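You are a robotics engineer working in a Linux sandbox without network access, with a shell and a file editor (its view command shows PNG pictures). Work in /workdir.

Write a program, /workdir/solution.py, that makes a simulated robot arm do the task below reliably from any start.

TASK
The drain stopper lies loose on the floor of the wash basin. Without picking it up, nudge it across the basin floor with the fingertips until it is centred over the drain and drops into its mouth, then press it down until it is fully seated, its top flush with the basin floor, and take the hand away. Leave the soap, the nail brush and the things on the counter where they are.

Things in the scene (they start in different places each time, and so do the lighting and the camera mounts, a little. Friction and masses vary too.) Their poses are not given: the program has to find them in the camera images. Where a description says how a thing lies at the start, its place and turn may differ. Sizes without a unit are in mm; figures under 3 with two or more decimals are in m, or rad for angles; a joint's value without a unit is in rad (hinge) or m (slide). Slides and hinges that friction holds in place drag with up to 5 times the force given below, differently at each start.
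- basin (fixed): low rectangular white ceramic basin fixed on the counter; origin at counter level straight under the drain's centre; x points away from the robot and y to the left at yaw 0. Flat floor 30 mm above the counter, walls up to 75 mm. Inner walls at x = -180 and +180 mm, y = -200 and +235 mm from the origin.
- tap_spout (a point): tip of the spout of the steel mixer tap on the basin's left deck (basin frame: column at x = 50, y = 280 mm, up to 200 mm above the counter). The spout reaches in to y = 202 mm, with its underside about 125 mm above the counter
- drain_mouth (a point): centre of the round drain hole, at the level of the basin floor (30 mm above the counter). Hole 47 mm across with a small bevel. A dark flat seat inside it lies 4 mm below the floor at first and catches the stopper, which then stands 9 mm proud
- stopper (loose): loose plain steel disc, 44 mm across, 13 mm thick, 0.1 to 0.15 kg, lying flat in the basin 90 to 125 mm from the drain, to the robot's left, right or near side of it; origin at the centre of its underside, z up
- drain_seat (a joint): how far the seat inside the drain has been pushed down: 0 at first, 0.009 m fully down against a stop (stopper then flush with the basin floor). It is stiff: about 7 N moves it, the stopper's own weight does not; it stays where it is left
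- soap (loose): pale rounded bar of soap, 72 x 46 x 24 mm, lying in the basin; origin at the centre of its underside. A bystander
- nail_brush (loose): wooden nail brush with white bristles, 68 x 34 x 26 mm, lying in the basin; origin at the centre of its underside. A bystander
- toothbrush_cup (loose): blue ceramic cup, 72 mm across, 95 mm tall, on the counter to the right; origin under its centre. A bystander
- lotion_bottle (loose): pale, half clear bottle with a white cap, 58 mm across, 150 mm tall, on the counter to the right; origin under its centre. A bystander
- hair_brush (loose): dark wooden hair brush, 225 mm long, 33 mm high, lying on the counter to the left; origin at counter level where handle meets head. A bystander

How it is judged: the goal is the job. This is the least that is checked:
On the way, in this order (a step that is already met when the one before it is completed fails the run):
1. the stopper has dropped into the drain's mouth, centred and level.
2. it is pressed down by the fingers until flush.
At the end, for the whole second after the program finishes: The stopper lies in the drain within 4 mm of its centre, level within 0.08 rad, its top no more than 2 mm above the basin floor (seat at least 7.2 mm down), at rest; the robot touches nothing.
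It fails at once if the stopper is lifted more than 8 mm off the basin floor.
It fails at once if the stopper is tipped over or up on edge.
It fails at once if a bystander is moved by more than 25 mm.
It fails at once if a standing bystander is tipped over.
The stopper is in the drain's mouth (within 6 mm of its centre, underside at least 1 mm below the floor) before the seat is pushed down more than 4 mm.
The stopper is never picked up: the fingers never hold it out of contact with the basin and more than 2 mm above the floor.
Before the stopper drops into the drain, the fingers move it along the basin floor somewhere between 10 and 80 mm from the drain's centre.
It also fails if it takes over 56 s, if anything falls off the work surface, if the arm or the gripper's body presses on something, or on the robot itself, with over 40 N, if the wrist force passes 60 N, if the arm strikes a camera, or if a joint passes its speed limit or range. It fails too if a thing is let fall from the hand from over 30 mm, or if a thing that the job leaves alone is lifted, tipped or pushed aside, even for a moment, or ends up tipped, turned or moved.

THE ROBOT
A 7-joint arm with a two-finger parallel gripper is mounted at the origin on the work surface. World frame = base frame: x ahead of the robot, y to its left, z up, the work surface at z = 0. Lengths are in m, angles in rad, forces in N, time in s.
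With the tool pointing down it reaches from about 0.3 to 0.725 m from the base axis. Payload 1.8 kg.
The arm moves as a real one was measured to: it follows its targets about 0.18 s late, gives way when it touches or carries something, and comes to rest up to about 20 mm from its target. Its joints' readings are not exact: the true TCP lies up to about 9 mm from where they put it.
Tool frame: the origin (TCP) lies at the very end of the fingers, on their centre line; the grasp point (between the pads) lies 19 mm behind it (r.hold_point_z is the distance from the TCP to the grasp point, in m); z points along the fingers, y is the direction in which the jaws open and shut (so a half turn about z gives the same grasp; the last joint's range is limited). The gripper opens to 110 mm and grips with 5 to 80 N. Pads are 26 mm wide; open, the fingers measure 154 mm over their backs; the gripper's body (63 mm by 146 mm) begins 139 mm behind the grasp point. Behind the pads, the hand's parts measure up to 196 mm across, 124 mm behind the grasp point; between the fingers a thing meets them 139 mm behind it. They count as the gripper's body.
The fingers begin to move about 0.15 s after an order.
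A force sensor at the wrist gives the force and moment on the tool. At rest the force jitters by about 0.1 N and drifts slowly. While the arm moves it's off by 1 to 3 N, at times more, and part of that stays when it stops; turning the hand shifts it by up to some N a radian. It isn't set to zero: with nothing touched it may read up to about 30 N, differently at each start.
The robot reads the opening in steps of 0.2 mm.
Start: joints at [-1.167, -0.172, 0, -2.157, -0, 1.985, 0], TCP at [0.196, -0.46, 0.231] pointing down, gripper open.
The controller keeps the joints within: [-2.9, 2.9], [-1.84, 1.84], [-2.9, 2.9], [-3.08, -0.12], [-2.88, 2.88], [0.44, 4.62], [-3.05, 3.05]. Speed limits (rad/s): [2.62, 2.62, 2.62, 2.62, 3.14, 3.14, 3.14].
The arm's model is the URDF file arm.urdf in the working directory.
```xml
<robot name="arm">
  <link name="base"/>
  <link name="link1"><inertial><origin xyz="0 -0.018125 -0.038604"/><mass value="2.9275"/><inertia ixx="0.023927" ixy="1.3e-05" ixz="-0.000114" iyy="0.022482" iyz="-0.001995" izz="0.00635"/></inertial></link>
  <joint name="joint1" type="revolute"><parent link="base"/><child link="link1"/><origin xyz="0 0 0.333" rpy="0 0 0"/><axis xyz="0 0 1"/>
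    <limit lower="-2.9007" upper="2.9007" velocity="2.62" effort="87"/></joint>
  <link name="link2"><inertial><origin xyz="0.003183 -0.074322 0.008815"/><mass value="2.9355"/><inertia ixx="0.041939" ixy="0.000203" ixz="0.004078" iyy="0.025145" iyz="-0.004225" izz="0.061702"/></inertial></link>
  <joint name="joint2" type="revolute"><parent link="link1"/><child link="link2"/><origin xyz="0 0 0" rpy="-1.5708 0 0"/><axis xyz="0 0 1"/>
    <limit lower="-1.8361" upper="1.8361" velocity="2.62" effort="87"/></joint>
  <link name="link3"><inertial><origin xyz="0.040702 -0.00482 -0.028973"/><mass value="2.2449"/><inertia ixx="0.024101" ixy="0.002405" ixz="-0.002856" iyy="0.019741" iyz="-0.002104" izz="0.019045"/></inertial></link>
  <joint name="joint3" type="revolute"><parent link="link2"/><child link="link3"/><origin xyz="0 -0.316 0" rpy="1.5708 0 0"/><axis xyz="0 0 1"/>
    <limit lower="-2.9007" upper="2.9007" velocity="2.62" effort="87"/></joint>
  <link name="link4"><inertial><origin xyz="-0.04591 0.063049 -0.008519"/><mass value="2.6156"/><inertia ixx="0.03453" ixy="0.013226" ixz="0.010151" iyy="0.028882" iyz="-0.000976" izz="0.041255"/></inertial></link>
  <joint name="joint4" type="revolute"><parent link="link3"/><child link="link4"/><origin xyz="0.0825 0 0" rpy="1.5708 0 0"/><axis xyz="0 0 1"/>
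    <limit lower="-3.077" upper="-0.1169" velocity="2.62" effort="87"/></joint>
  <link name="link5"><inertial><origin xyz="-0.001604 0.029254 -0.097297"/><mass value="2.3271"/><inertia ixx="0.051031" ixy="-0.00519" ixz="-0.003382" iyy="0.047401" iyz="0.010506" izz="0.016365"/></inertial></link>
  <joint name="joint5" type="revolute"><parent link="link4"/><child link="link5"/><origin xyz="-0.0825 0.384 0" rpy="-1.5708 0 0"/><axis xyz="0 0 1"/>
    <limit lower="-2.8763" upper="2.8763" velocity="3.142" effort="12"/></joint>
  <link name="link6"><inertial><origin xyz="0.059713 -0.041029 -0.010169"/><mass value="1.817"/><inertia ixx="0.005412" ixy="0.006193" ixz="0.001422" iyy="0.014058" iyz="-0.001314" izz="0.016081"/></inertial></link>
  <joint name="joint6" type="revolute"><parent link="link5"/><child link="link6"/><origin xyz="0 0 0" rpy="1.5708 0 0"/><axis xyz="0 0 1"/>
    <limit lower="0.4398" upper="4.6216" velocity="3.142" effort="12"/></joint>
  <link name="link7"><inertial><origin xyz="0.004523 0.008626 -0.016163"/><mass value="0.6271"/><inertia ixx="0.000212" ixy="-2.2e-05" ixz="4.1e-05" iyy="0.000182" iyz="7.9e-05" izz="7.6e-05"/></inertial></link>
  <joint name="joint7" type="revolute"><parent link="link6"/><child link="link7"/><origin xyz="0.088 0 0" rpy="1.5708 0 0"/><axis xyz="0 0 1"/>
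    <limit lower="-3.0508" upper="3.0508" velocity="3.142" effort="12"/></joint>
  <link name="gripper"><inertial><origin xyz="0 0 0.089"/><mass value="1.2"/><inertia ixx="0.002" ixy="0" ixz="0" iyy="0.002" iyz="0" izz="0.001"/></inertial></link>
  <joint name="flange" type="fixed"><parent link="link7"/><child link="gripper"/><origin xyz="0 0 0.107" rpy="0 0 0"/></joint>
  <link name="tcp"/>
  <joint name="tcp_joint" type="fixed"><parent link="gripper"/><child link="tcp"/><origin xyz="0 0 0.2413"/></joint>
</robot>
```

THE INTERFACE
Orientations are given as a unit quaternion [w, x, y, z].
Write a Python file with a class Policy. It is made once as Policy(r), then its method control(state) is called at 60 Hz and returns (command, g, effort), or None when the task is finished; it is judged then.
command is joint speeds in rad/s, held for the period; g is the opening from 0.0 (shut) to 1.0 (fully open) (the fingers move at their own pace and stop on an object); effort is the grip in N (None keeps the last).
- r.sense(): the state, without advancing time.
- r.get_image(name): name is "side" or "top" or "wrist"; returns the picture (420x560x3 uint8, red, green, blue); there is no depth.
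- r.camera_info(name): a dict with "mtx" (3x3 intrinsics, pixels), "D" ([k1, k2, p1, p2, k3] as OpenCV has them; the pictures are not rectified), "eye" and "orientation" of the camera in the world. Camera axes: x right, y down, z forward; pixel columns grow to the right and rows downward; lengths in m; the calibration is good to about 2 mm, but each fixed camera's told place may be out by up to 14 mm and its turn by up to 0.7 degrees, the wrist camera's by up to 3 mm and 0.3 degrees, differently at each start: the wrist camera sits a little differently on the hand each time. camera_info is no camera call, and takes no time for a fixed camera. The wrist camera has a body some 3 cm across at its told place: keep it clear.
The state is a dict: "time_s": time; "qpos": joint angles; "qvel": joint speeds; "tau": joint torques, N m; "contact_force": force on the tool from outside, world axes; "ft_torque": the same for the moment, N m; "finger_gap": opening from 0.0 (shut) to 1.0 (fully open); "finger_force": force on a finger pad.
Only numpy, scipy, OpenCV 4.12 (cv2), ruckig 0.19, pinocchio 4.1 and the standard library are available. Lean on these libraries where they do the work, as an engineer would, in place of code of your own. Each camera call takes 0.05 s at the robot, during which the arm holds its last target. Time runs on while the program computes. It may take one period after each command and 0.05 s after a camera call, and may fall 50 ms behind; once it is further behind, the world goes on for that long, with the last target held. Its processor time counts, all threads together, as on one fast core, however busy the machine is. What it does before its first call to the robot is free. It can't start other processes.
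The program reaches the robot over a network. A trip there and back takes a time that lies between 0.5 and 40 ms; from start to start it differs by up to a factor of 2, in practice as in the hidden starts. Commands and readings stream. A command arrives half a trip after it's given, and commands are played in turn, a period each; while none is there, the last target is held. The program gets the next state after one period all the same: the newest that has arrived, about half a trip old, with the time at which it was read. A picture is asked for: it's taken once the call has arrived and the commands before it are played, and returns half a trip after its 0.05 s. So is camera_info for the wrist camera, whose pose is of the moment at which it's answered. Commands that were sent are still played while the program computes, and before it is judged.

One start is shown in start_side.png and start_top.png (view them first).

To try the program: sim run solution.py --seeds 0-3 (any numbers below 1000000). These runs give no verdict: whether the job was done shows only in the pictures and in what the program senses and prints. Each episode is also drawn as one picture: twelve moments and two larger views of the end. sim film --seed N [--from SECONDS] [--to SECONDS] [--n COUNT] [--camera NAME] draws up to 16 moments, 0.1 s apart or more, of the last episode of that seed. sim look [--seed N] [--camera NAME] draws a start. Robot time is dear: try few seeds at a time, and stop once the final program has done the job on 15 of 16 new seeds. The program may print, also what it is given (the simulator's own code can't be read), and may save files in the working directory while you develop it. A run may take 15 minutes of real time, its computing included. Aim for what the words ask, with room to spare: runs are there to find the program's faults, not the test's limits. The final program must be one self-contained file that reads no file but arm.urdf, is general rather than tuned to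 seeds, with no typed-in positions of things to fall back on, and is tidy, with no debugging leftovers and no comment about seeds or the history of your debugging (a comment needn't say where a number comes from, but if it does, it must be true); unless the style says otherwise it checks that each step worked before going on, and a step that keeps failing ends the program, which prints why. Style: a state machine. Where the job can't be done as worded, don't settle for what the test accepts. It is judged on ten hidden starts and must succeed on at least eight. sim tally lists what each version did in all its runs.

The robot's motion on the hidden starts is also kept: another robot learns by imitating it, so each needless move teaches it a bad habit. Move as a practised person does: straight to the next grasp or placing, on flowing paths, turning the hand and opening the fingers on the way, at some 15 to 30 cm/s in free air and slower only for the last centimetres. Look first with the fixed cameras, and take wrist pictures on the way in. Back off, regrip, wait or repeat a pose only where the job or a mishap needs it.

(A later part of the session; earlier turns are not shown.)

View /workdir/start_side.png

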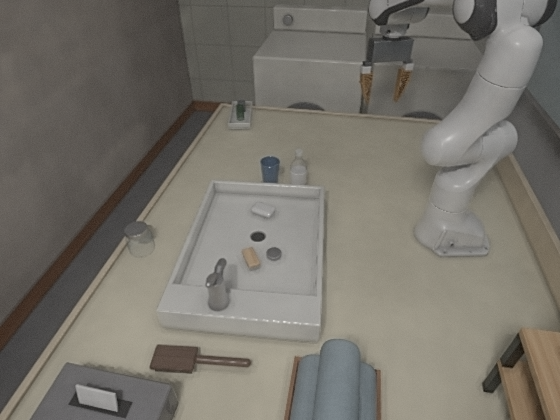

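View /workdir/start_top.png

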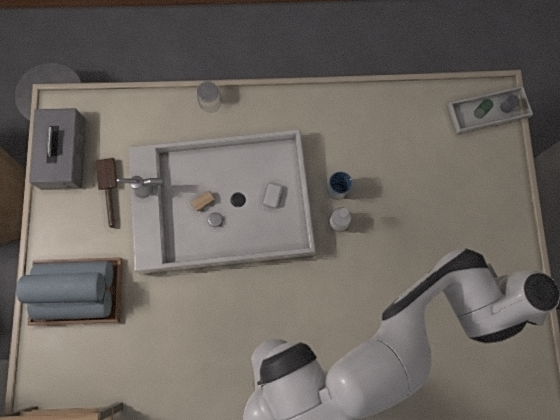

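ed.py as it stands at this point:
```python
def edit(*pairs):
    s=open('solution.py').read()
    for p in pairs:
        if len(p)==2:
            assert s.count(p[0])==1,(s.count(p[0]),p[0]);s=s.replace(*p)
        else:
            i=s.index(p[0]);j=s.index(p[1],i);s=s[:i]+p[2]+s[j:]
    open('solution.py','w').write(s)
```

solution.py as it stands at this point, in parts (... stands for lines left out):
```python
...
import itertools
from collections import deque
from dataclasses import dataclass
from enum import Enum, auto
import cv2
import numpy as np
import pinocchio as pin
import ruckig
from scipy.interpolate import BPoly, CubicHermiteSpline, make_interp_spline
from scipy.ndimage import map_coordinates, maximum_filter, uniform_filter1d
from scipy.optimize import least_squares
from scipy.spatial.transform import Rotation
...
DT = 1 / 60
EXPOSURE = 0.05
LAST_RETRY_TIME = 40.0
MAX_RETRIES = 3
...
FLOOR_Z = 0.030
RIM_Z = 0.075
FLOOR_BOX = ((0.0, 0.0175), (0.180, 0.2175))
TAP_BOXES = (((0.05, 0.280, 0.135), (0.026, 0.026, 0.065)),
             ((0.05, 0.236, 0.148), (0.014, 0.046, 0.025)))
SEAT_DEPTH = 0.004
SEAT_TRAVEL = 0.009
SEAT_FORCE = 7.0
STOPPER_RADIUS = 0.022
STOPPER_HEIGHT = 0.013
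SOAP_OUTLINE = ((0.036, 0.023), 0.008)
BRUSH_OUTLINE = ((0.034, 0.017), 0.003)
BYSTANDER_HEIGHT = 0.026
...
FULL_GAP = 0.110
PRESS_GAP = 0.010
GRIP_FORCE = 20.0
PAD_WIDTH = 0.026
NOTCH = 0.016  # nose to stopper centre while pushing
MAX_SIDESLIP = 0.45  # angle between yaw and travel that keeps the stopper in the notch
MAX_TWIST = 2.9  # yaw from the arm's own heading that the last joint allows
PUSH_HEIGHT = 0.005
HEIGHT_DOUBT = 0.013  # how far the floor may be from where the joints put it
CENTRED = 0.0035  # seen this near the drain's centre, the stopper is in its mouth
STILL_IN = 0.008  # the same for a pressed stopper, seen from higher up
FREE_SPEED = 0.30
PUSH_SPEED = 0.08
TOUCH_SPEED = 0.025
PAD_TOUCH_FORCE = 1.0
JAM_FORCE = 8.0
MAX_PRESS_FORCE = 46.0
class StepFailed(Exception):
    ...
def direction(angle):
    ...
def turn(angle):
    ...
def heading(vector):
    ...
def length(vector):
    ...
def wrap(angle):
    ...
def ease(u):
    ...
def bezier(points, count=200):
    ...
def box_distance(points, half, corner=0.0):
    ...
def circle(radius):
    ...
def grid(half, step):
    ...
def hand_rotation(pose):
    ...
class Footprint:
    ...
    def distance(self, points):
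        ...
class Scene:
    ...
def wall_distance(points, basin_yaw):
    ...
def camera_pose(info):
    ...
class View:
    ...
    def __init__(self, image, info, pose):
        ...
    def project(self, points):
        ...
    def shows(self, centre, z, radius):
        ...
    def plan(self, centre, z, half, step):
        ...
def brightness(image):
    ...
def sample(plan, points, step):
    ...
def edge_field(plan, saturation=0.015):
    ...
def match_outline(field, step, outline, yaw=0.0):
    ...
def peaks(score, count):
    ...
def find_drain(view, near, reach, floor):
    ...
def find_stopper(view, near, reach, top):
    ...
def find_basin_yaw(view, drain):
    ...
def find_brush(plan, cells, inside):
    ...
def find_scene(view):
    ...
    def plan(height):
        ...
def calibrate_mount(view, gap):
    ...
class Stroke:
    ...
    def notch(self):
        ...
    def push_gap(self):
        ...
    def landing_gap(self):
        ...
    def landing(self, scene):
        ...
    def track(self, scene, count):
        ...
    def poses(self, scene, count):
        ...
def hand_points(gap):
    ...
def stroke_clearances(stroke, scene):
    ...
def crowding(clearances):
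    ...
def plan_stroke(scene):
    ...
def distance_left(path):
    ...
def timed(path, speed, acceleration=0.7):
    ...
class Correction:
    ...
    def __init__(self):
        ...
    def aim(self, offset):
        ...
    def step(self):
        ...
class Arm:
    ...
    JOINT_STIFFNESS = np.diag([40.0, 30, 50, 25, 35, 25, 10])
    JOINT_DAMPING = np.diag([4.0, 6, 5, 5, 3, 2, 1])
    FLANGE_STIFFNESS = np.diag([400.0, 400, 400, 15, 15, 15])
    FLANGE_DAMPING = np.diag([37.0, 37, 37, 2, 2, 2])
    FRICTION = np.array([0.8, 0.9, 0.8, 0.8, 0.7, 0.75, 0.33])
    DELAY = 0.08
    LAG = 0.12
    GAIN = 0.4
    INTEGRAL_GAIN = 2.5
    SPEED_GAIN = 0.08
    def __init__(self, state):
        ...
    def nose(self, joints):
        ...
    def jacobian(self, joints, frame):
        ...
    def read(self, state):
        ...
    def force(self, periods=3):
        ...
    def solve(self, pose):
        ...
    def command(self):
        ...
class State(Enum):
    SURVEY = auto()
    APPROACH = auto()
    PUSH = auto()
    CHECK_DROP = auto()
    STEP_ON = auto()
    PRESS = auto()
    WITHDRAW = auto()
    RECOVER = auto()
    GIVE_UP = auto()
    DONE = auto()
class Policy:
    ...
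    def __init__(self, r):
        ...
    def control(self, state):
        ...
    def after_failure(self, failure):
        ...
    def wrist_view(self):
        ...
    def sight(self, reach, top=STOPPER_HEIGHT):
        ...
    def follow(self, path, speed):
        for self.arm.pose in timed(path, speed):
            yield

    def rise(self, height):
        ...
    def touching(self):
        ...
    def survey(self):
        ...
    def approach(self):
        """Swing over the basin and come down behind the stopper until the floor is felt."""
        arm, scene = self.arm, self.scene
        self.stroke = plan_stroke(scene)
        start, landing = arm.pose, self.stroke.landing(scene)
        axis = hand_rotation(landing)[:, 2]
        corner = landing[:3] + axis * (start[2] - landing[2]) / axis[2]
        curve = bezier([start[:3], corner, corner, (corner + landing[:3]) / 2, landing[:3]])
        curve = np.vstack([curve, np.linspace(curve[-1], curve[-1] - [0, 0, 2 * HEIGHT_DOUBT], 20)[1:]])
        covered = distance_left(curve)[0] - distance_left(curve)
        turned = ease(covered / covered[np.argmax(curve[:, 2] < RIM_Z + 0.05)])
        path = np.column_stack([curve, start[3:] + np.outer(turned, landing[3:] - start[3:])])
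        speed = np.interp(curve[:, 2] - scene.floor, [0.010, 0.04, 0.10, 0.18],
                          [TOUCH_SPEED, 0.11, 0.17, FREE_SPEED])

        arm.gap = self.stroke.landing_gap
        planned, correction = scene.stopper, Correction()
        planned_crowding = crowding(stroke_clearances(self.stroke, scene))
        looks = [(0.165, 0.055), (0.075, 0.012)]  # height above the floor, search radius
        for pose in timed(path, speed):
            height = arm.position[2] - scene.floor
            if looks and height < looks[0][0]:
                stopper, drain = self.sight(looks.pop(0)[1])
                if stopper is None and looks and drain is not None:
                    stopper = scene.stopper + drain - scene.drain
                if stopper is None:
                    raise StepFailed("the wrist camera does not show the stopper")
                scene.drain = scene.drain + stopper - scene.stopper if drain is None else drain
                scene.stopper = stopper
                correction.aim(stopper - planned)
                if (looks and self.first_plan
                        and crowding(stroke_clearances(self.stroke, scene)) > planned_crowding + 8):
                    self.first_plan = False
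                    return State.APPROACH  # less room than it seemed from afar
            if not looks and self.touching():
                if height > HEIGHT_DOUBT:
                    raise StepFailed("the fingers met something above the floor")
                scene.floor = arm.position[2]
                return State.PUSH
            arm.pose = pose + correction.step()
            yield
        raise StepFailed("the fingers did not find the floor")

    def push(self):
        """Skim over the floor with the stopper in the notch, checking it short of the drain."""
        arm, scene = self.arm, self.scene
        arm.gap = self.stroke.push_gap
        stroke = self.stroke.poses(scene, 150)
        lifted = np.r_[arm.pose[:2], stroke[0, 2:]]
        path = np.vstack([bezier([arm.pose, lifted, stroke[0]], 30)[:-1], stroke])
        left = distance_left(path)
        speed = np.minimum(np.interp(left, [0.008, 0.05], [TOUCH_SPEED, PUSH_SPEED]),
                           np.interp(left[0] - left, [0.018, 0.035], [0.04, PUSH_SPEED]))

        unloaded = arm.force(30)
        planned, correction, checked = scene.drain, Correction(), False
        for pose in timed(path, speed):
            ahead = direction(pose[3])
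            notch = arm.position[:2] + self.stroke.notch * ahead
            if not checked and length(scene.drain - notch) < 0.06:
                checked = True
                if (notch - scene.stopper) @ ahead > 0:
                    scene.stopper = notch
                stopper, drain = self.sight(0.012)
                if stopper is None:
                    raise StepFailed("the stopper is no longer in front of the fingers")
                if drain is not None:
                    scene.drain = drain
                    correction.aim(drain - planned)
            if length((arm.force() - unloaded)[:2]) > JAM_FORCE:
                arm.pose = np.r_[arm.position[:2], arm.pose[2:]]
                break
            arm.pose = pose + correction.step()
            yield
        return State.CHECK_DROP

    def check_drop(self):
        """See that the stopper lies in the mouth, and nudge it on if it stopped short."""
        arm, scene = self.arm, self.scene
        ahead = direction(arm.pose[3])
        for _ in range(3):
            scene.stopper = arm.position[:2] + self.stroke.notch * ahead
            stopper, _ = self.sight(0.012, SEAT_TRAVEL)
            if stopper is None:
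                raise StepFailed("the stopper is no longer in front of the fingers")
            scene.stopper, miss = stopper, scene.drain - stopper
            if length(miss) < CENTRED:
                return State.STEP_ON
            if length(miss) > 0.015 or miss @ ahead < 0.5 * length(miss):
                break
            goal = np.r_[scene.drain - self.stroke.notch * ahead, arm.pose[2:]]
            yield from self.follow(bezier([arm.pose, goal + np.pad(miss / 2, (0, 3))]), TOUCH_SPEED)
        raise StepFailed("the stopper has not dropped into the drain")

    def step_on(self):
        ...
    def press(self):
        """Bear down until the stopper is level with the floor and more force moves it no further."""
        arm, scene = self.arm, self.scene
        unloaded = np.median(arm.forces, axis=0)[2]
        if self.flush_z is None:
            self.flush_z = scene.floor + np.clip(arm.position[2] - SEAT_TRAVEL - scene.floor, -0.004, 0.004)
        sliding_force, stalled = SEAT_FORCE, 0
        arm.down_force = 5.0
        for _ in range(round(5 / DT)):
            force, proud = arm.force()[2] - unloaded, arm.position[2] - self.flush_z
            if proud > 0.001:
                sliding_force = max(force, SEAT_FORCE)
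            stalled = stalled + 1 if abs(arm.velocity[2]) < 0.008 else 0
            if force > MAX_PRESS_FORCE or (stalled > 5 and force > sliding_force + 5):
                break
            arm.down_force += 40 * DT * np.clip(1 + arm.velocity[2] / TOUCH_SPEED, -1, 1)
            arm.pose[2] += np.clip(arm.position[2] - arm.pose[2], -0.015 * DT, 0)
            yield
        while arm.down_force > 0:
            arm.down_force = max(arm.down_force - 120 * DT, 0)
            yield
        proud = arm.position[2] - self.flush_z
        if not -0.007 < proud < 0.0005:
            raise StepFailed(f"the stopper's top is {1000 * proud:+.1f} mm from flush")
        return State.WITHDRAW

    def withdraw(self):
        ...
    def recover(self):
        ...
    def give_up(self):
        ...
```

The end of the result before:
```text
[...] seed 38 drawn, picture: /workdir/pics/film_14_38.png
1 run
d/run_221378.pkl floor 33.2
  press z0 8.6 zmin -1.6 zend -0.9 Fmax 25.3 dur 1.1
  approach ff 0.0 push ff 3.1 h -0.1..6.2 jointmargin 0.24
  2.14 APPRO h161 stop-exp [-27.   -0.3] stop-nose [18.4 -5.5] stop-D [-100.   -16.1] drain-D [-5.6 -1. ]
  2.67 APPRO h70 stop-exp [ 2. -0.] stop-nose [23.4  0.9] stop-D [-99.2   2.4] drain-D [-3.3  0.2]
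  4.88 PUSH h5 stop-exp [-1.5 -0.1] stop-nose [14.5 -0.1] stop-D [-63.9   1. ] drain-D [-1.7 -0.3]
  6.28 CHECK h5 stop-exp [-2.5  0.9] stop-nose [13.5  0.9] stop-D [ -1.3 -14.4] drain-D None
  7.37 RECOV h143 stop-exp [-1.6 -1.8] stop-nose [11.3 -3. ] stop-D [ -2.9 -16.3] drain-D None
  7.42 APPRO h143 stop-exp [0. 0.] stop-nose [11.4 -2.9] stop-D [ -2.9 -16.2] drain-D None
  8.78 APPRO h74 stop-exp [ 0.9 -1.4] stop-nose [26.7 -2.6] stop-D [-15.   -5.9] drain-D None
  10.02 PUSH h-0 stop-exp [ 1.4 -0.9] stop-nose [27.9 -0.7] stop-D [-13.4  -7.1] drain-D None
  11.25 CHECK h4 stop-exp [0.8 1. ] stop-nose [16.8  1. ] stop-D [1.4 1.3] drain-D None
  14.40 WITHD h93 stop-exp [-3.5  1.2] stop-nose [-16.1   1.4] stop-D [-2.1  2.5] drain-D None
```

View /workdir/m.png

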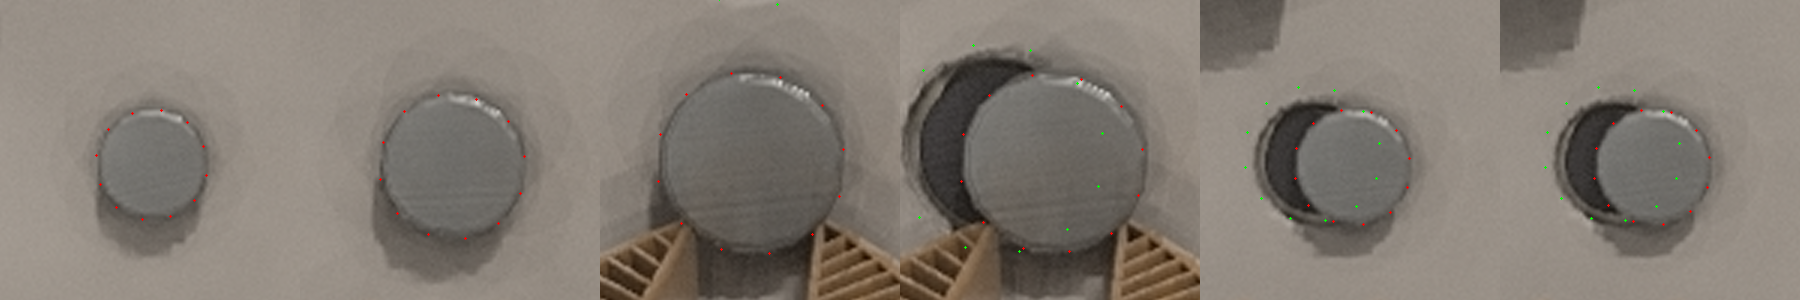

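```bash
cd /workdir; python3 - <<'E'
from ed import edit
edit(("        return State.WITHDRAW\n","        print(f\"Pressed {1000 * (SEAT_TRAVEL - proud):.1f} mm down to a stop, with up to {force:.0f} N.\")\n        return State.WITHDRAW\n"),
("with up to {force","ending at {force"),
("            if length(miss) < CENTRED:\n","            if length(miss) < CENTRED:\n                print(f\"The stopper is in the mouth, seen {1000 * length(miss):.1f} mm from its centre.\")\n"),
("        for self.arm.pose in timed(path, speed):\n            yield","        for pose in timed(path, speed):\n            self.arm.pose = pose\n            yield"))
E
sed -n '1,70p;/^class State/,$p' solution.py; awk 'length>110' solution.py; wc -l solution.py; python3 t_top.py | grep -c 'no clear'
```

```bash
cd /workdir; sim run solution.py --seeds 5000-5007
```

```text
"""Nudge the drain stopper into the drain with the fingertips and press it flush.

The top camera gives the layout of the basin and the wrist camera refines it on
the way in. The fingers, a little apart, land behind the stopper and form a
notch that steers it to the drain. They then step onto it and press it home.

A hand pose is (x, y, z, yaw, lean). Its point is the "nose", midway between the
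front corners of the fingertips; the front is the wrist camera's side. Yaw is
the heading of the front, and lean tips the hand forward about the nose.
"""
import itertools
from collections import deque
from dataclasses import dataclass
from enum import Enum, auto

import cv2
import numpy as np
import pinocchio as pin
import ruckig
from scipy.interpolate import BPoly, CubicHermiteSpline, make_interp_spline
from scipy.ndimage import map_coordinates, maximum_filter, uniform_filter1d
from scipy.optimize import least_squares
from scipy.spatial.transform import Rotation

cv2.setNumThreads(1)

DT = 1 / 60
EXPOSURE = 0.05
LAST_RETRY_TIME = 40.0
MAX_RETRIES = 3

# The basin and its contents. Boxes are (centre, half size) in the basin's frame
# and outlines are (half size, corner radius).
FLOOR_Z = 0.030
RIM_Z = 0.075
FLOOR_BOX = ((0.0, 0.0175), (0.180, 0.2175))
TAP_BOXES = (((0.05, 0.280, 0.135), (0.026, 0.026, 0.065)),
             ((0.05, 0.236, 0.148), (0.014, 0.046, 0.025)))
SEAT_DEPTH = 0.004
SEAT_TRAVEL = 0.009
SEAT_FORCE = 7.0
STOPPER_RADIUS = 0.022
STOPPER_HEIGHT = 0.013
SOAP_OUTLINE = ((0.036, 0.023), 0.008)
BRUSH_OUTLINE = ((0.034, 0.017), 0.003)
BYSTANDER_HEIGHT = 0.026

# The hand and how it is used.
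FULL_GAP = 0.110
PRESS_GAP = 0.010
GRIP_FORCE = 20.0
PAD_WIDTH = 0.026
NOTCH = 0.016  # nose to stopper centre while pushing
MAX_SIDESLIP = 0.45  # angle between yaw and travel that keeps the stopper in the notch
MAX_TWIST = 2.9  # yaw from the arm's own heading that the last joint allows
PUSH_HEIGHT = 0.005
HEIGHT_DOUBT = 0.013  # how far the floor may be from where the joints put it
CENTRED = 0.0035  # seen this near the drain's centre, the stopper is in its mouth
STILL_IN = 0.008  # the same for a pressed stopper, seen from higher up
FREE_SPEED = 0.30
PUSH_SPEED = 0.08
TOUCH_SPEED = 0.025
PAD_TOUCH_FORCE = 1.0
JAM_FORCE = 8.0
MAX_PRESS_FORCE = 46.0


class StepFailed(Exception):
    """A step did not have its intended result."""

class State(Enum):
    SURVEY = auto()
    APPROACH = auto()
    PUSH = auto()
    CHECK_DROP = auto()
    STEP_ON = auto()
    PRESS = auto()
    WITHDRAW = auto()
    RECOVER = auto()
    GIVE_UP = auto()
    DONE = auto()


class Policy:
    """Each state is a generator that yields once a period and returns the next
    state, or raises StepFailed when its check does not pass."""

    def __init__(self, r):
        self.robot = r
        self.arm = Arm(r.sense())
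        self.wrist_info = r.camera_info("wrist")
        self.mount = self.scene = self.stroke = self.flush_z = None
        self.first_plan, self.retries = True, 0
        self.handlers = {
            State.SURVEY: self.survey, State.APPROACH: self.approach, State.PUSH: self.push,
            State.CHECK_DROP: self.check_drop, State.STEP_ON: self.step_on,
            State.PRESS: self.press, State.WITHDRAW: self.withdraw,
            State.RECOVER: self.recover, State.GIVE_UP: self.give_up}
        self.state, self.activity = State.SURVEY, None

    def control(self, state):
        self.arm.read(state)
        while self.state is not State.DONE:
            self.activity = self.activity or self.handlers[self.state]()
            try:
                next(self.activity)
                return self.arm.command(), self.arm.gap / FULL_GAP, GRIP_FORCE
            except StopIteration as finished:
                self.state, self.activity = finished.value, None
            except StepFailed as failure:
                self.state, self.activity = self.after_failure(failure), None
        return None

    def after_failure(self, failure):
        self.retries += 1
        if self.retries > MAX_RETRIES or self.arm.state["time_s"] > LAST_RETRY_TIME:
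            print(f"Giving up in {self.state.name}: {failure}.")
            return State.GIVE_UP
        print(f"{self.state.name} failed: {failure}. Trying again.")
        return State.SURVEY if self.state is State.SURVEY else State.RECOVER

    # Shared actions.

    def wrist_view(self):
        """A wrist picture, posed by the joint readings before and after it."""
        before = self.arm.state
        image = self.robot.get_image("wrist")
        after = self.robot.sense()
        self.arm.read(after)
        span = max(after["time_s"] - before["time_s"], EXPOSURE)
        motion = CubicHermiteSpline([0, span], [before["qpos"], after["qpos"]],
                                    [before["qvel"], after["qvel"]])
        return View(image, self.wrist_info, self.arm.nose(motion(span - EXPOSURE)) * self.mount)

    def sight(self, reach, top=STOPPER_HEIGHT):
        """Find the stopper, and the drain if it is in full view, near where they are expected."""
        scene, view = self.scene, self.wrist_view()
        drain = None
        if length(scene.stopper - scene.drain) > 0.045 and view.shows(scene.drain, scene.floor, 0.03):
            drain = find_drain(view, scene.drain, reach, scene.floor)
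        near = scene.stopper
        if drain is not None and self.state is State.APPROACH:
            # The top camera misplaces the drain and the untouched stopper alike.
            near, reach = near + drain - scene.drain, 0.016
        return find_stopper(view, near, reach, scene.floor + top), drain

    def follow(self, path, speed):
        for pose in timed(path, speed):
            self.arm.pose = pose
            yield

    def rise(self, height):
        """Draw the hand back along the fingers until the nose is this high above the floor."""
        start = self.arm.pose
        climb = self.scene.floor + height - start[2]
        if climb > 0.001:
            axis = hand_rotation(start)[:, 2]
            yield from self.follow(bezier([start, start + np.pad(axis * climb / axis[2], (0, 2))]), FREE_SPEED)

    def touching(self):
        arm = self.arm
        return arm.state["finger_force"] > PAD_TOUCH_FORCE or arm.force(2)[2] - arm.force(30)[2] > JAM_FORCE

    # States.

    def survey(self):
        """Find the things from above, and the fingertips in the wrist picture."""
        arm, info = self.arm, self.robot.camera_info("top")
        self.scene = find_scene(View(self.robot.get_image("top"), info, camera_pose(info)))
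        told = arm.nose(arm.joints).inverse() * camera_pose(self.wrist_info)
        self.mount = calibrate_mount(View(self.robot.get_image("wrist"), self.wrist_info, told),
                                     arm.state["finger_gap"] * FULL_GAP)
        yield
        return State.APPROACH

    def approach(self):
        """Swing over the basin and come down behind the stopper until the floor is felt."""
        arm, scene = self.arm, self.scene
        self.stroke = plan_stroke(scene)
        start, landing = arm.pose, self.stroke.landing(scene)
        axis = hand_rotation(landing)[:, 2]
        corner = landing[:3] + axis * (start[2] - landing[2]) / axis[2]
        curve = bezier([start[:3], corner, corner, (corner + landing[:3]) / 2, landing[:3]])
        curve = np.vstack([curve, np.linspace(curve[-1], curve[-1] - [0, 0, 2 * HEIGHT_DOUBT], 20)[1:]])
        covered = distance_left(curve)[0] - distance_left(curve)
        turned = ease(covered / covered[np.argmax(curve[:, 2] < RIM_Z + 0.05)])
        path = np.column_stack([curve, start[3:] + np.outer(turned, landing[3:] - start[3:])])
        speed = np.interp(curve[:, 2] - scene.floor, [0.010, 0.04, 0.10, 0.18],
                          [TOUCH_SPEED, 0.11, 0.17, FREE_SPEED])

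        arm.gap = self.stroke.landing_gap
        planned, correction = scene.stopper, Correction()
        planned_crowding = crowding(stroke_clearances(self.stroke, scene))
        looks = [(0.165, 0.055), (0.075, 0.012)]  # height above the floor, search radius
        for pose in timed(path, speed):
            height = arm.position[2] - scene.floor
            if looks and height < looks[0][0]:
                stopper, drain = self.sight(looks.pop(0)[1])
                if stopper is None and looks and drain is not None:
                    stopper = scene.stopper + drain - scene.drain
                if stopper is None:
                    raise StepFailed("the wrist camera does not show the stopper")
                scene.drain = scene.drain + stopper - scene.stopper if drain is None else drain
                scene.stopper = stopper
                correction.aim(stopper - planned)
                if (looks and self.first_plan
                        and crowding(stroke_clearances(self.stroke, scene)) > planned_crowding + 8):
                    self.first_plan = False
                    return State.APPROACH  # less room than it seemed from afar
            if not looks and self.touching():
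                if height > HEIGHT_DOUBT:
                    raise StepFailed("the fingers met something above the floor")
                scene.floor = arm.position[2]
                return State.PUSH
            arm.pose = pose + correction.step()
            yield
        raise StepFailed("the fingers did not find the floor")

    def push(self):
        """Skim over the floor with the stopper in the notch, checking it short of the drain."""
        arm, scene = self.arm, self.scene
        arm.gap = self.stroke.push_gap
        stroke = self.stroke.poses(scene, 150)
        lifted = np.r_[arm.pose[:2], stroke[0, 2:]]
        path = np.vstack([bezier([arm.pose, lifted, stroke[0]], 30)[:-1], stroke])
        left = distance_left(path)
        speed = np.minimum(np.interp(left, [0.008, 0.05], [TOUCH_SPEED, PUSH_SPEED]),
                           np.interp(left[0] - left, [0.018, 0.035], [0.04, PUSH_SPEED]))

        unloaded = arm.force(30)
        planned, correction, checked = scene.drain, Correction(), False
        for pose in timed(path, speed):
            ahead = direction(pose[3])
            notch = arm.position[:2] + self.stroke.notch * ahead
            if not checked and length(scene.drain - notch) < 0.06:
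                checked = True
                if (notch - scene.stopper) @ ahead > 0:
                    scene.stopper = notch
                stopper, drain = self.sight(0.012)
                if stopper is None:
                    raise StepFailed("the stopper is no longer in front of the fingers")
                if drain is not None:
                    scene.drain = drain
                    correction.aim(drain - planned)
            if length((arm.force() - unloaded)[:2]) > JAM_FORCE:
                arm.pose = np.r_[arm.position[:2], arm.pose[2:]]
                break
            arm.pose = pose + correction.step()
            yield
        return State.CHECK_DROP

    def check_drop(self):
        """See that the stopper lies in the mouth, and nudge it on if it stopped short."""
        arm, scene = self.arm, self.scene
        ahead = direction(arm.pose[3])
        for _ in range(3):
            scene.stopper = arm.position[:2] + self.stroke.notch * ahead
            stopper, _ = self.sight(0.012, SEAT_TRAVEL)
            if stopper is None:
                raise StepFailed("the stopper is no longer in front of the fingers")
            scene.stopper, miss = stopper, scene.drain - stopper
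            if length(miss) < CENTRED:
                print(f"The stopper is in the mouth, seen {1000 * length(miss):.1f} mm from its centre.")
                return State.STEP_ON
            if length(miss) > 0.015 or miss @ ahead < 0.5 * length(miss):
                break
            goal = np.r_[scene.drain - self.stroke.notch * ahead, arm.pose[2:]]
            yield from self.follow(bezier([arm.pose, goal + np.pad(miss / 2, (0, 3))]), TOUCH_SPEED)
        raise StepFailed("the stopper has not dropped into the drain")

    def step_on(self):
        """Arc up from behind the stopper and down onto its middle, narrowing the fingers."""
        arm, scene = self.arm, self.scene
        top = scene.floor + SEAT_TRAVEL
        ahead = direction(arm.pose[3])
        behind = arm.pose[:2] - 0.006 * ahead
        over = (scene.stopper + scene.drain) / 2 + PAD_WIDTH / 2 * ahead
        via = [(behind, arm.pose[2]), (behind, top + 0.022), (over, top + 0.022),
               (over, top + 0.012), (over, top + 0.003)]
        arc = bezier([arm.pose] + [np.r_[xy, z, arm.pose[3], 0] for xy, z in via])
        path = np.vstack([arc, np.linspace(arc[-1], arc[-1] - [0, 0, 0.02, 0, 0], 20)[1:]])
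        speed = np.interp(distance_left(path), [0.02, 0.04, 0.1], [TOUCH_SPEED, 0.09, 0.15])
        for pose in timed(path, speed, acceleration=0.4):
            if arm.position[2] > top:
                arm.gap = PRESS_GAP
            if length(arm.position[:2] - over) < 0.006 and self.touching():
                return State.PRESS
            arm.pose = pose
            yield
        raise StepFailed("the fingers did not find the stopper's top")

    def press(self):
        """Bear down until the stopper is level with the floor and more force moves it no further."""
        arm, scene = self.arm, self.scene
        unloaded = np.median(arm.forces, axis=0)[2]
        if self.flush_z is None:
            self.flush_z = scene.floor + np.clip(arm.position[2] - SEAT_TRAVEL - scene.floor, -0.004, 0.004)
        sliding_force, stalled = SEAT_FORCE, 0
        arm.down_force = 5.0
        for _ in range(round(5 / DT)):
            force, proud = arm.force()[2] - unloaded, arm.position[2] - self.flush_z
            if proud > 0.001:
                sliding_force = max(force, SEAT_FORCE)
            stalled = stalled + 1 if abs(arm.velocity[2]) < 0.008 else 0
            if force > MAX_PRESS_FORCE or (stalled > 5 and force > sliding_force + 5):
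                break
            arm.down_force += 40 * DT * np.clip(1 + arm.velocity[2] / TOUCH_SPEED, -1, 1)
            arm.pose[2] += np.clip(arm.position[2] - arm.pose[2], -0.015 * DT, 0)
            yield
        while arm.down_force > 0:
            arm.down_force = max(arm.down_force - 120 * DT, 0)
            yield
        proud = arm.position[2] - self.flush_z
        if not -0.007 < proud < 0.0005:
            raise StepFailed(f"the stopper's top is {1000 * proud:+.1f} mm from flush")
        print(f"Pressed {1000 * (SEAT_TRAVEL - proud):.1f} mm down to a stop, ending at {force:.0f} N.")
        return State.WITHDRAW

    def withdraw(self):
        """Lift the hand out of the basin and see that the stopper stayed in the drain."""
        yield from self.rise(0.09)
        stopper, _ = self.sight(0.015, 0.0)
        if stopper is None or length(stopper - self.scene.drain) > STILL_IN:
            raise StepFailed("the stopper is not seen in the drain")
        print("The stopper is seated.")
        return State.DONE

    def recover(self):
        """Rise, find the stopper again and carry on from where it lies."""
        scene = self.scene
        yield from self.rise(0.14)
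        stopper, drain = self.sight(0.08)
        if stopper is None:
            raise StepFailed("the stopper cannot be found again")
        scene.stopper = stopper
        if drain is not None:
            scene.drain = drain
        if length(scene.drain - stopper) < (CENTRED if self.flush_z is None else STILL_IN):
            return State.STEP_ON
        self.flush_z = None
        return State.APPROACH

    def give_up(self):
        if self.scene is not None:
            yield from self.rise(0.14)
        return State.DONE
            yield from self.follow(bezier([start, start + np.pad(axis * climb / axis[2], (0, 2))]), FREE_SPEED)
867 solution.py
0
```

```text
seed 5000: ran (11.19 s, 0.2 s of it while the program computed)
  peaks (forces smoothed over 0.04 s; joint_speed as a share of its limit): {'wrist_N': 20.74, 'joint_speed': 0.49}
  printed:
    The stopper is in the mouth, seen 2.3 mm from its centre.
    Pressed 9.6 mm down to a stop, ending at 17 N.
    The stopper is seated.
seed 5001: ran (11.56 s, 0.17 s of it while the program computed)
  peaks (forces smoothed over 0.04 s; joint_speed as a share of its limit): {'wrist_N': 20.3, 'joint_speed': 0.44}
  printed:
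    The stopper is in the mouth, seen 1.1 mm from its centre.
    Pressed 9.8 mm down to a stop, ending at 17 N.
    The stopper is seated.
seed 5002: ran (11.39 s, 0.19 s of it while the program computed)
  peaks (forces smoothed over 0.04 s; joint_speed as a share of its limit): {'wrist_N': 15.25, 'joint_speed': 0.46}
  printed:
    The stopper is in the mouth, seen 1.7 mm from its centre.
    Pressed 9.8 mm down to a stop, ending at 12 N.
    The stopper is seated.
seed 5003: ran (10.1 s, 0.2 s of it while the program computed)
  peaks (forces smoothed over 0.04 s; joint_speed as a share of its limit): {'wrist_N': 17.97, 'joint_speed': 0.41}
  printed:
    The stopper is in the mouth, seen 1.6 mm from its centre.
    Pressed 9.8 mm down to a stop, ending at 15 N.
    The stopper is seated.
seed 5004: ran (10.87 s, 0.19 s of it while the program computed)
  peaks (forces smoothed over 0.04 s; joint_speed as a share of its limit): {'wrist_N': 18.81, 'joint_speed': 0.37}
  printed:
    The stopper is in the mouth, seen 0.7 mm from its centre.
    Pressed 9.8 mm down to a stop, ending at 15 N.
    The stopper is seated.
seed 5005: ran (10.5 s, 0.21 s of it while the program computed)
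  peaks (forces smoothed over 0.04 s; joint_speed as a share of its limit): {'wrist_N': 19.88, 'joint_speed': 0.71}
  printed:
    The stopper is in the mouth, seen 0.4 mm from its centre.
    Pressed 9.6 mm down to a stop, ending at 16 N.
    The stopper is seated.
seed 5006: ran (13.08 s, 0.27 s of it while the program computed)
  peaks (forces smoothed over 0.04 s; joint_speed as a share of its limit): {'wrist_N': 19.07, 'joint_speed': 0.34}
  printed:
    The stopper is in the mouth, seen 2.0 mm from its centre.
    Pressed 9.8 mm down to a stop, ending at 16 N.
    The stopper is seated.
seed 5007: ran (10.77 s, 0.2 s of it while the program computed)
  peaks (forces smoothed over 0.04 s; joint_speed as a share of its limit): {'wrist_N': 19.68, 'joint_speed': 0.26}
  printed:
    The stopper is in the mouth, seen 2.9 mm from its centre.
    Pressed 9.6 mm down to a stop, ending at 17 N.
    The stopper is seated.
seed 5000 drawn, picture: /workdir/pics/film_22_5000.png
seed 5001 drawn, picture: /workdir/pics/film_22_5001.png
seed 5002 drawn, picture: /workdir/pics/film_22_5002.png
seed 5003 drawn, picture: /workdir/pics/film_22_5003.png
seed 5004 drawn, picture: /workdir/pics/film_22_5004.png
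seed 5005 drawn, picture: /workdir/pics/film_22_5005.png
seed 5006 drawn, picture: /workdir/pics/film_22_5006.png
seed 5007 drawn, picture: /workdir/pics/film_22_5007.png
8 run
```

```bash
cd /workdir; sim run solution.py --seeds 5008-5015 | grep -v 'printed:'; python3 - <<'E'
import cv2,glob,numpy as np
W=[];D=[]
for s in range(5000,5016):
    im=cv2.imread(glob.glob(f'pics/film_*_{s}.png')[0]);w=cv2.resize(im[675:1010,:600],(450,251));cv2.putText(w,str(s),(380,20),0,.6,(0,0,255),2);W.append(w)
    a,b=im[:225,:300],im[450:675,900:1200];c=lambda x:cv2.resize(x[60:215,60:200],None,fx=1.7,fy=1.7,interpolation=cv2.INTER_CUBIC)
    D.append(np.hstack([c(a),c(cv2.convertScaleAbs(cv2.absdiff(a,b),alpha=5))]))
for n,X in(('m.png',W),('m1.png',D)):cv2.imwrite(n,np.vstack([np.hstack(X[i:i+4]) for i in range(0,16,4)]))
E
sim tally
```

View /workdir/m.png

View /workdir/m1.png

```text
seed 5008: ran (11.77 s, 0.21 s of it while the program computed)
  peaks (forces smoothed over 0.04 s; joint_speed as a share of its limit): {'wrist_N': 20.0, 'joint_speed': 0.47}
    The stopper is in the mouth, seen 1.9 mm from its centre.
    Pressed 9.7 mm down to a stop, ending at 17 N.
    The stopper is seated.
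seed 5009: ran (11.82 s, 0.2 s of it while the program computed)
  peaks (forces smoothed over 0.04 s; joint_speed as a share of its limit): {'wrist_N': 14.9, 'joint_speed': 0.31}
    The stopper is in the mouth, seen 2.2 mm from its centre.
    Pressed 9.8 mm down to a stop, ending at 12 N.
    The stopper is seated.
seed 5010: ran (11.3 s, 0.2 s of it while the program computed)
  peaks (forces smoothed over 0.04 s; joint_speed as a share of its limit): {'wrist_N': 19.62, 'joint_speed': 0.51}
    The stopper is in the mouth, seen 0.4 mm from its centre.
    Pressed 9.8 mm down to a stop, ending at 17 N.
    The stopper is seated.
seed 5011: ran (12.23 s, 0.2 s of it while the program computed)
  peaks (forces smoothed over 0.04 s; joint_speed as a share of its limit): {'wrist_N': 15.78, 'joint_speed': 0.34}
    The stopper is in the mouth, seen 1.9 mm from its centre.
    Pressed 9.6 mm down to a stop, ending at 12 N.
    The stopper is seated.
seed 5012: ran (11.52 s, 0.17 s of it while the program computed)
  peaks (forces smoothed over 0.04 s; joint_speed as a share of its limit): {'wrist_N': 17.22, 'joint_speed': 0.45}
    The stopper is in the mouth, seen 1.4 mm from its centre.
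    Pressed 9.7 mm down to a stop, ending at 13 N.
    The stopper is seated.
seed 5013: ran (11.33 s, 0.18 s of it while the program computed)
  peaks (forces smoothed over 0.04 s; joint_speed as a share of its limit): {'wrist_N': 19.99, 'joint_speed': 0.28}
    The stopper is in the mouth, seen 1.2 mm from its centre.
    Pressed 9.8 mm down to a stop, ending at 17 N.
    The stopper is seated.
seed 5014: ran (11.13 s, 0.19 s of it while the program computed)
  peaks (forces smoothed over 0.04 s; joint_speed as a share of its limit): {'wrist_N': 20.95, 'joint_speed': 0.49}
    The stopper is in the mouth, seen 1.1 mm from its centre.
    Pressed 9.7 mm down to a stop, ending at 18 N.
    The stopper is seated.
seed 5015: ran (10.77 s, 0.21 s of it while the program computed)
  peaks (forces smoothed over 0.04 s; joint_speed as a share of its limit): {'wrist_N': 18.66, 'joint_speed': 0.5}
    The stopper is in the mouth, seen 0.8 mm from its centre.
    Pressed 9.7 mm down to a stop, ending at 15 N.
    The stopper is seated.
seed 5008 drawn, picture: /workdir/pics/film_30_5008.png
seed 5009 drawn, picture: /workdir/pics/film_30_5009.png
seed 5010 drawn, picture: /workdir/pics/film_30_5010.png
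seed 5011 drawn, picture: /workdir/pics/film_30_5011.png
seed 5012 drawn, picture: /workdir/pics/film_30_5012.png
seed 5013 drawn, picture: /workdir/pics/film_30_5013.png
seed 5014 drawn, picture: /workdir/pics/film_30_5014.png
seed 5015 drawn, picture: /workdir/pics/film_30_5015.png
8 run
version 1, probe.py: 2 runs, on seeds 0-1; peak wrist force 0 N, highest fall 0 mm, largest shift of a thing to be left alone 0 mm
version 2, probe2.py: 1 runs, on seeds 0; peak wrist force 2 N, highest fall 0 mm, largest shift of a thing to be left alone 0 mm
version 3, dev.py: 1 runs, on seeds 4; peak wrist force 21 N, highest fall 0 mm, largest shift of a thing to be left alone 0 mm
version 4, dev.py: 3 runs, on seeds 6,18,106; peak wrist force 20 N, highest fall 0 mm, largest shift of a thing to be left alone 0 mm
version 5, dev.py: 5 runs, on seeds 13,51,67,91,126; peak wrist force 21 N, highest fall 0 mm, largest shift of a thing to be left alone 0 mm
version 6, fault.py: 1 runs, on seeds 38; peak wrist force 20 N, highest fall 0 mm, largest shift of a thing to be left alone 0 mm
version 7, fault.py: 1 runs, on seeds 38; peak wrist force 20 N, highest fall 0 mm, largest shift of a thing to be left alone 0 mm
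version 8, solution.py as it stands: 16 runs, on seeds 5000-5015; peak wrist force 21 N, highest fall 0 mm, largest shift of a thing to be left alone 0 mm
```

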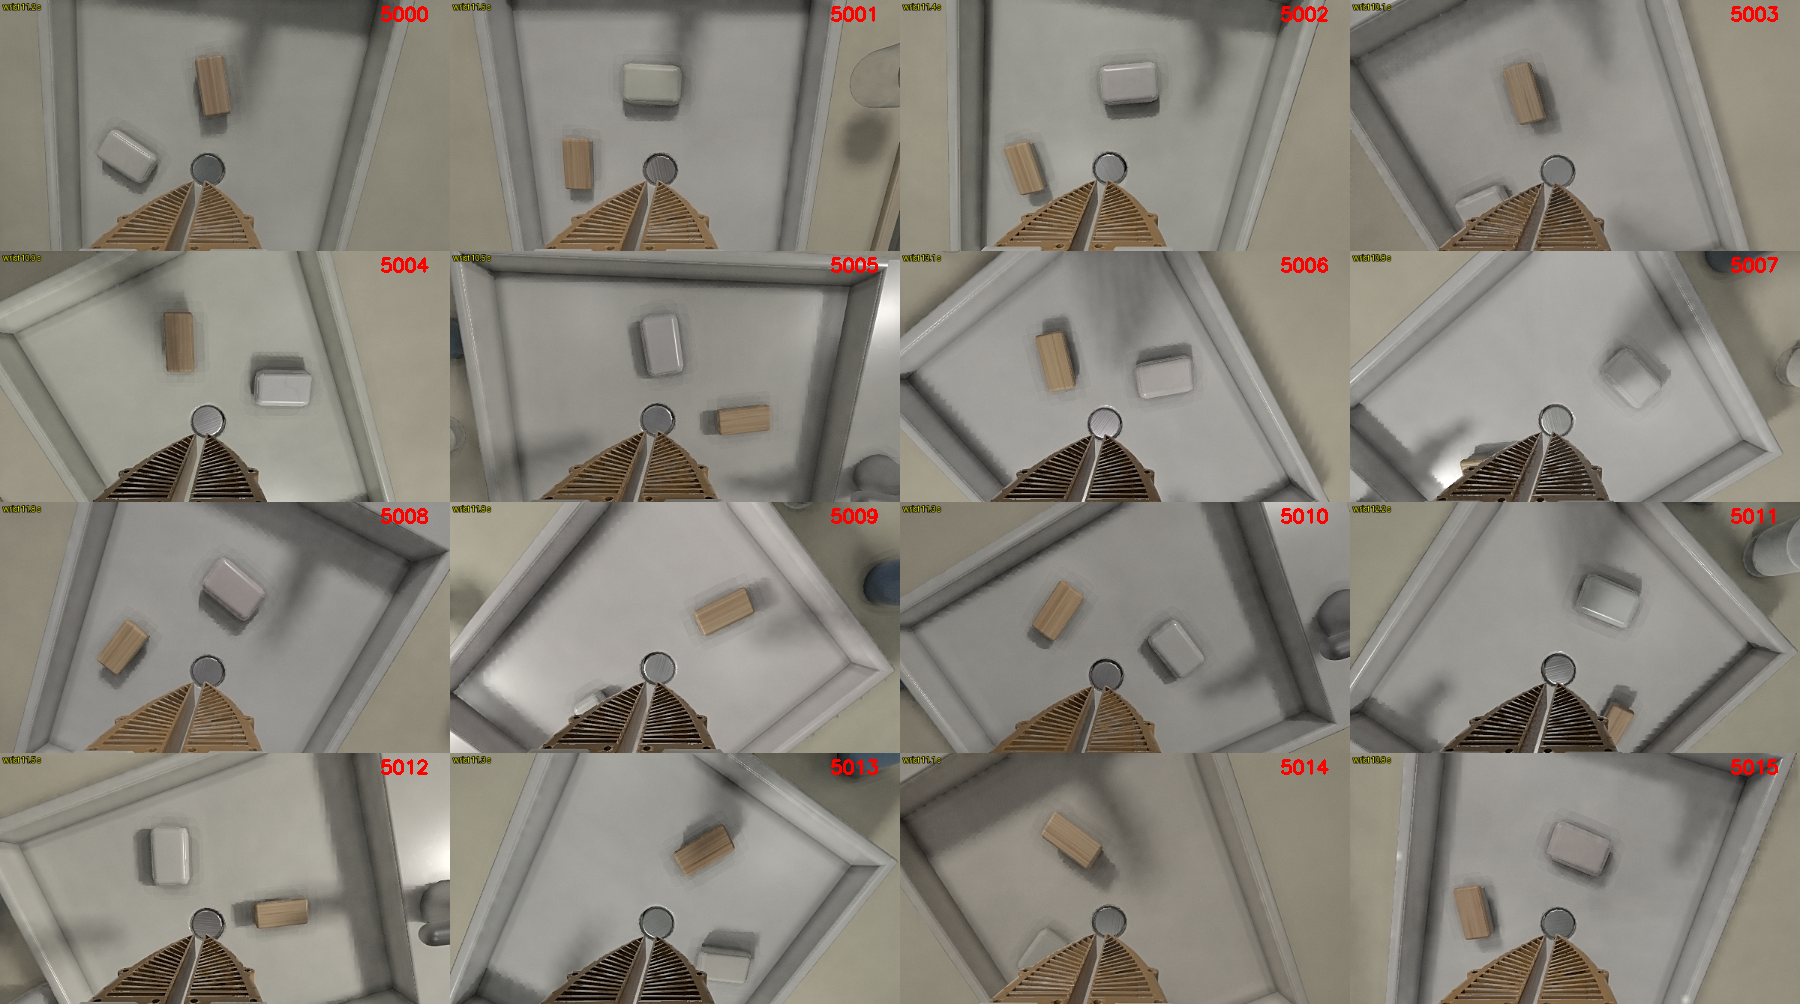

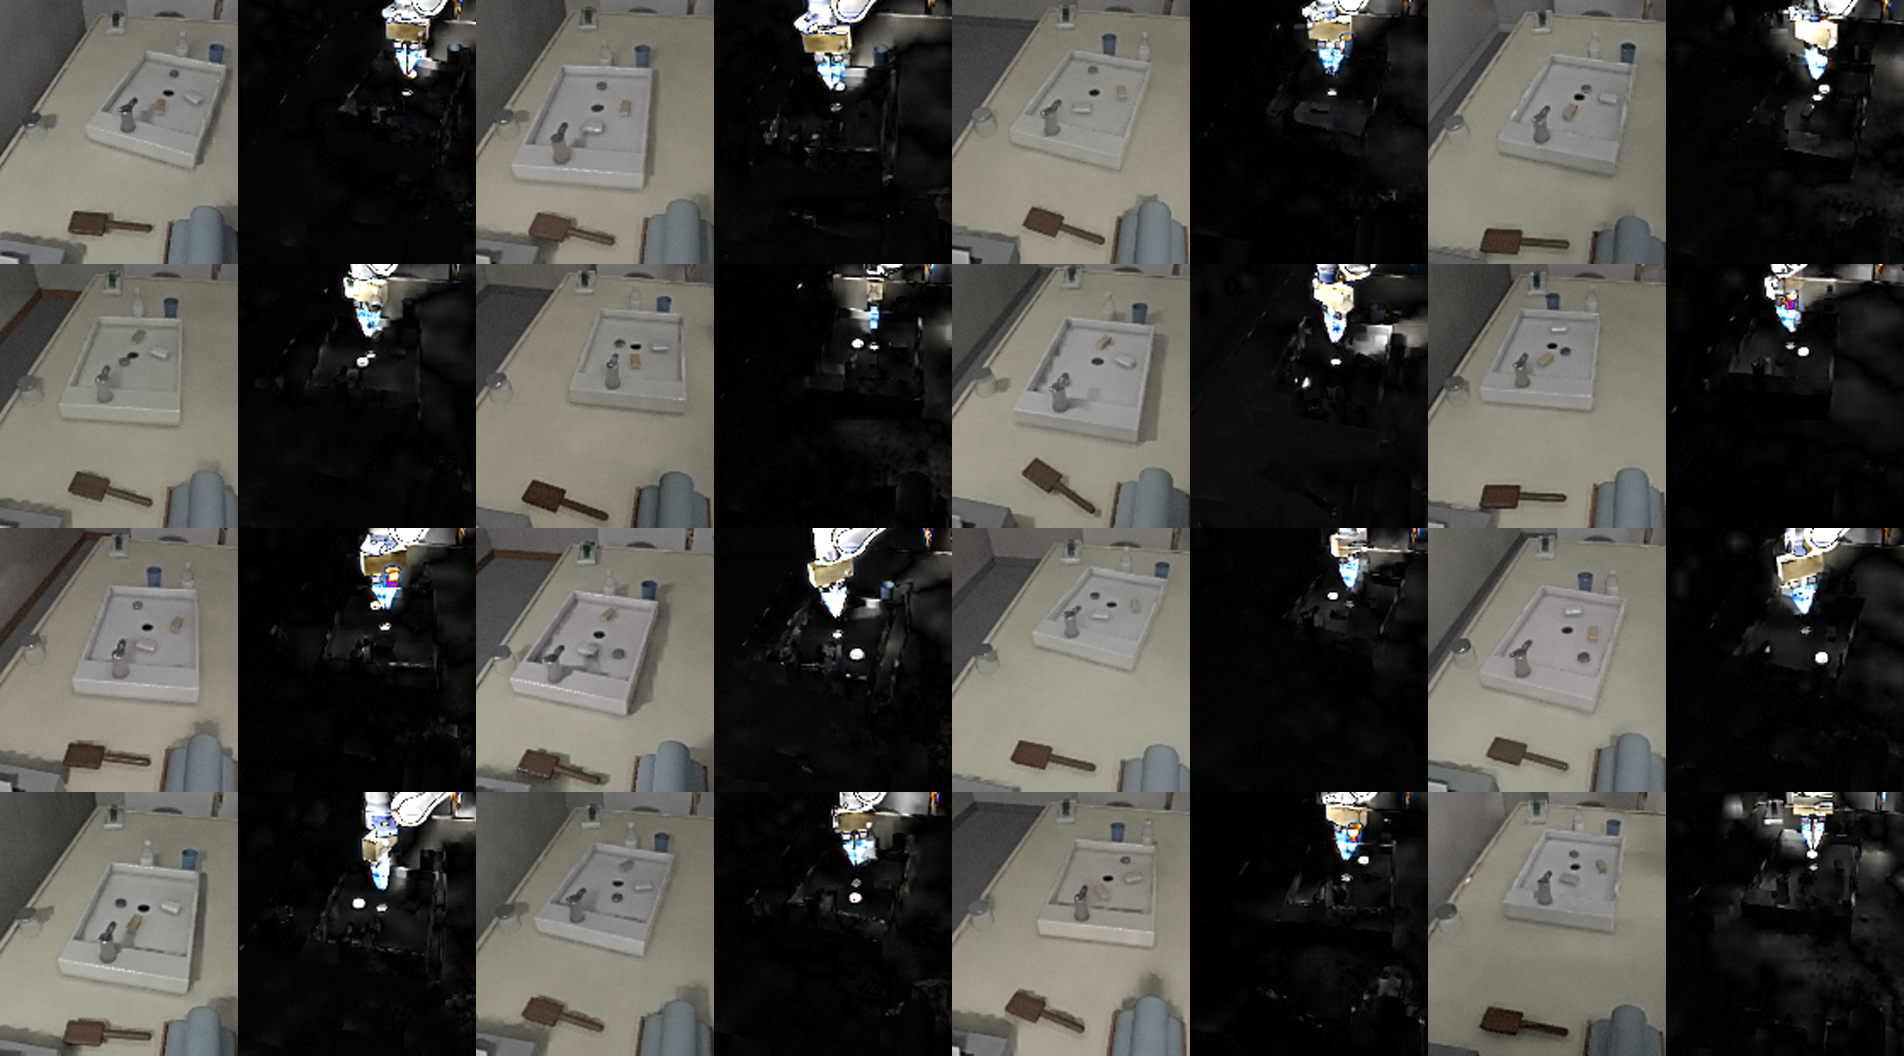

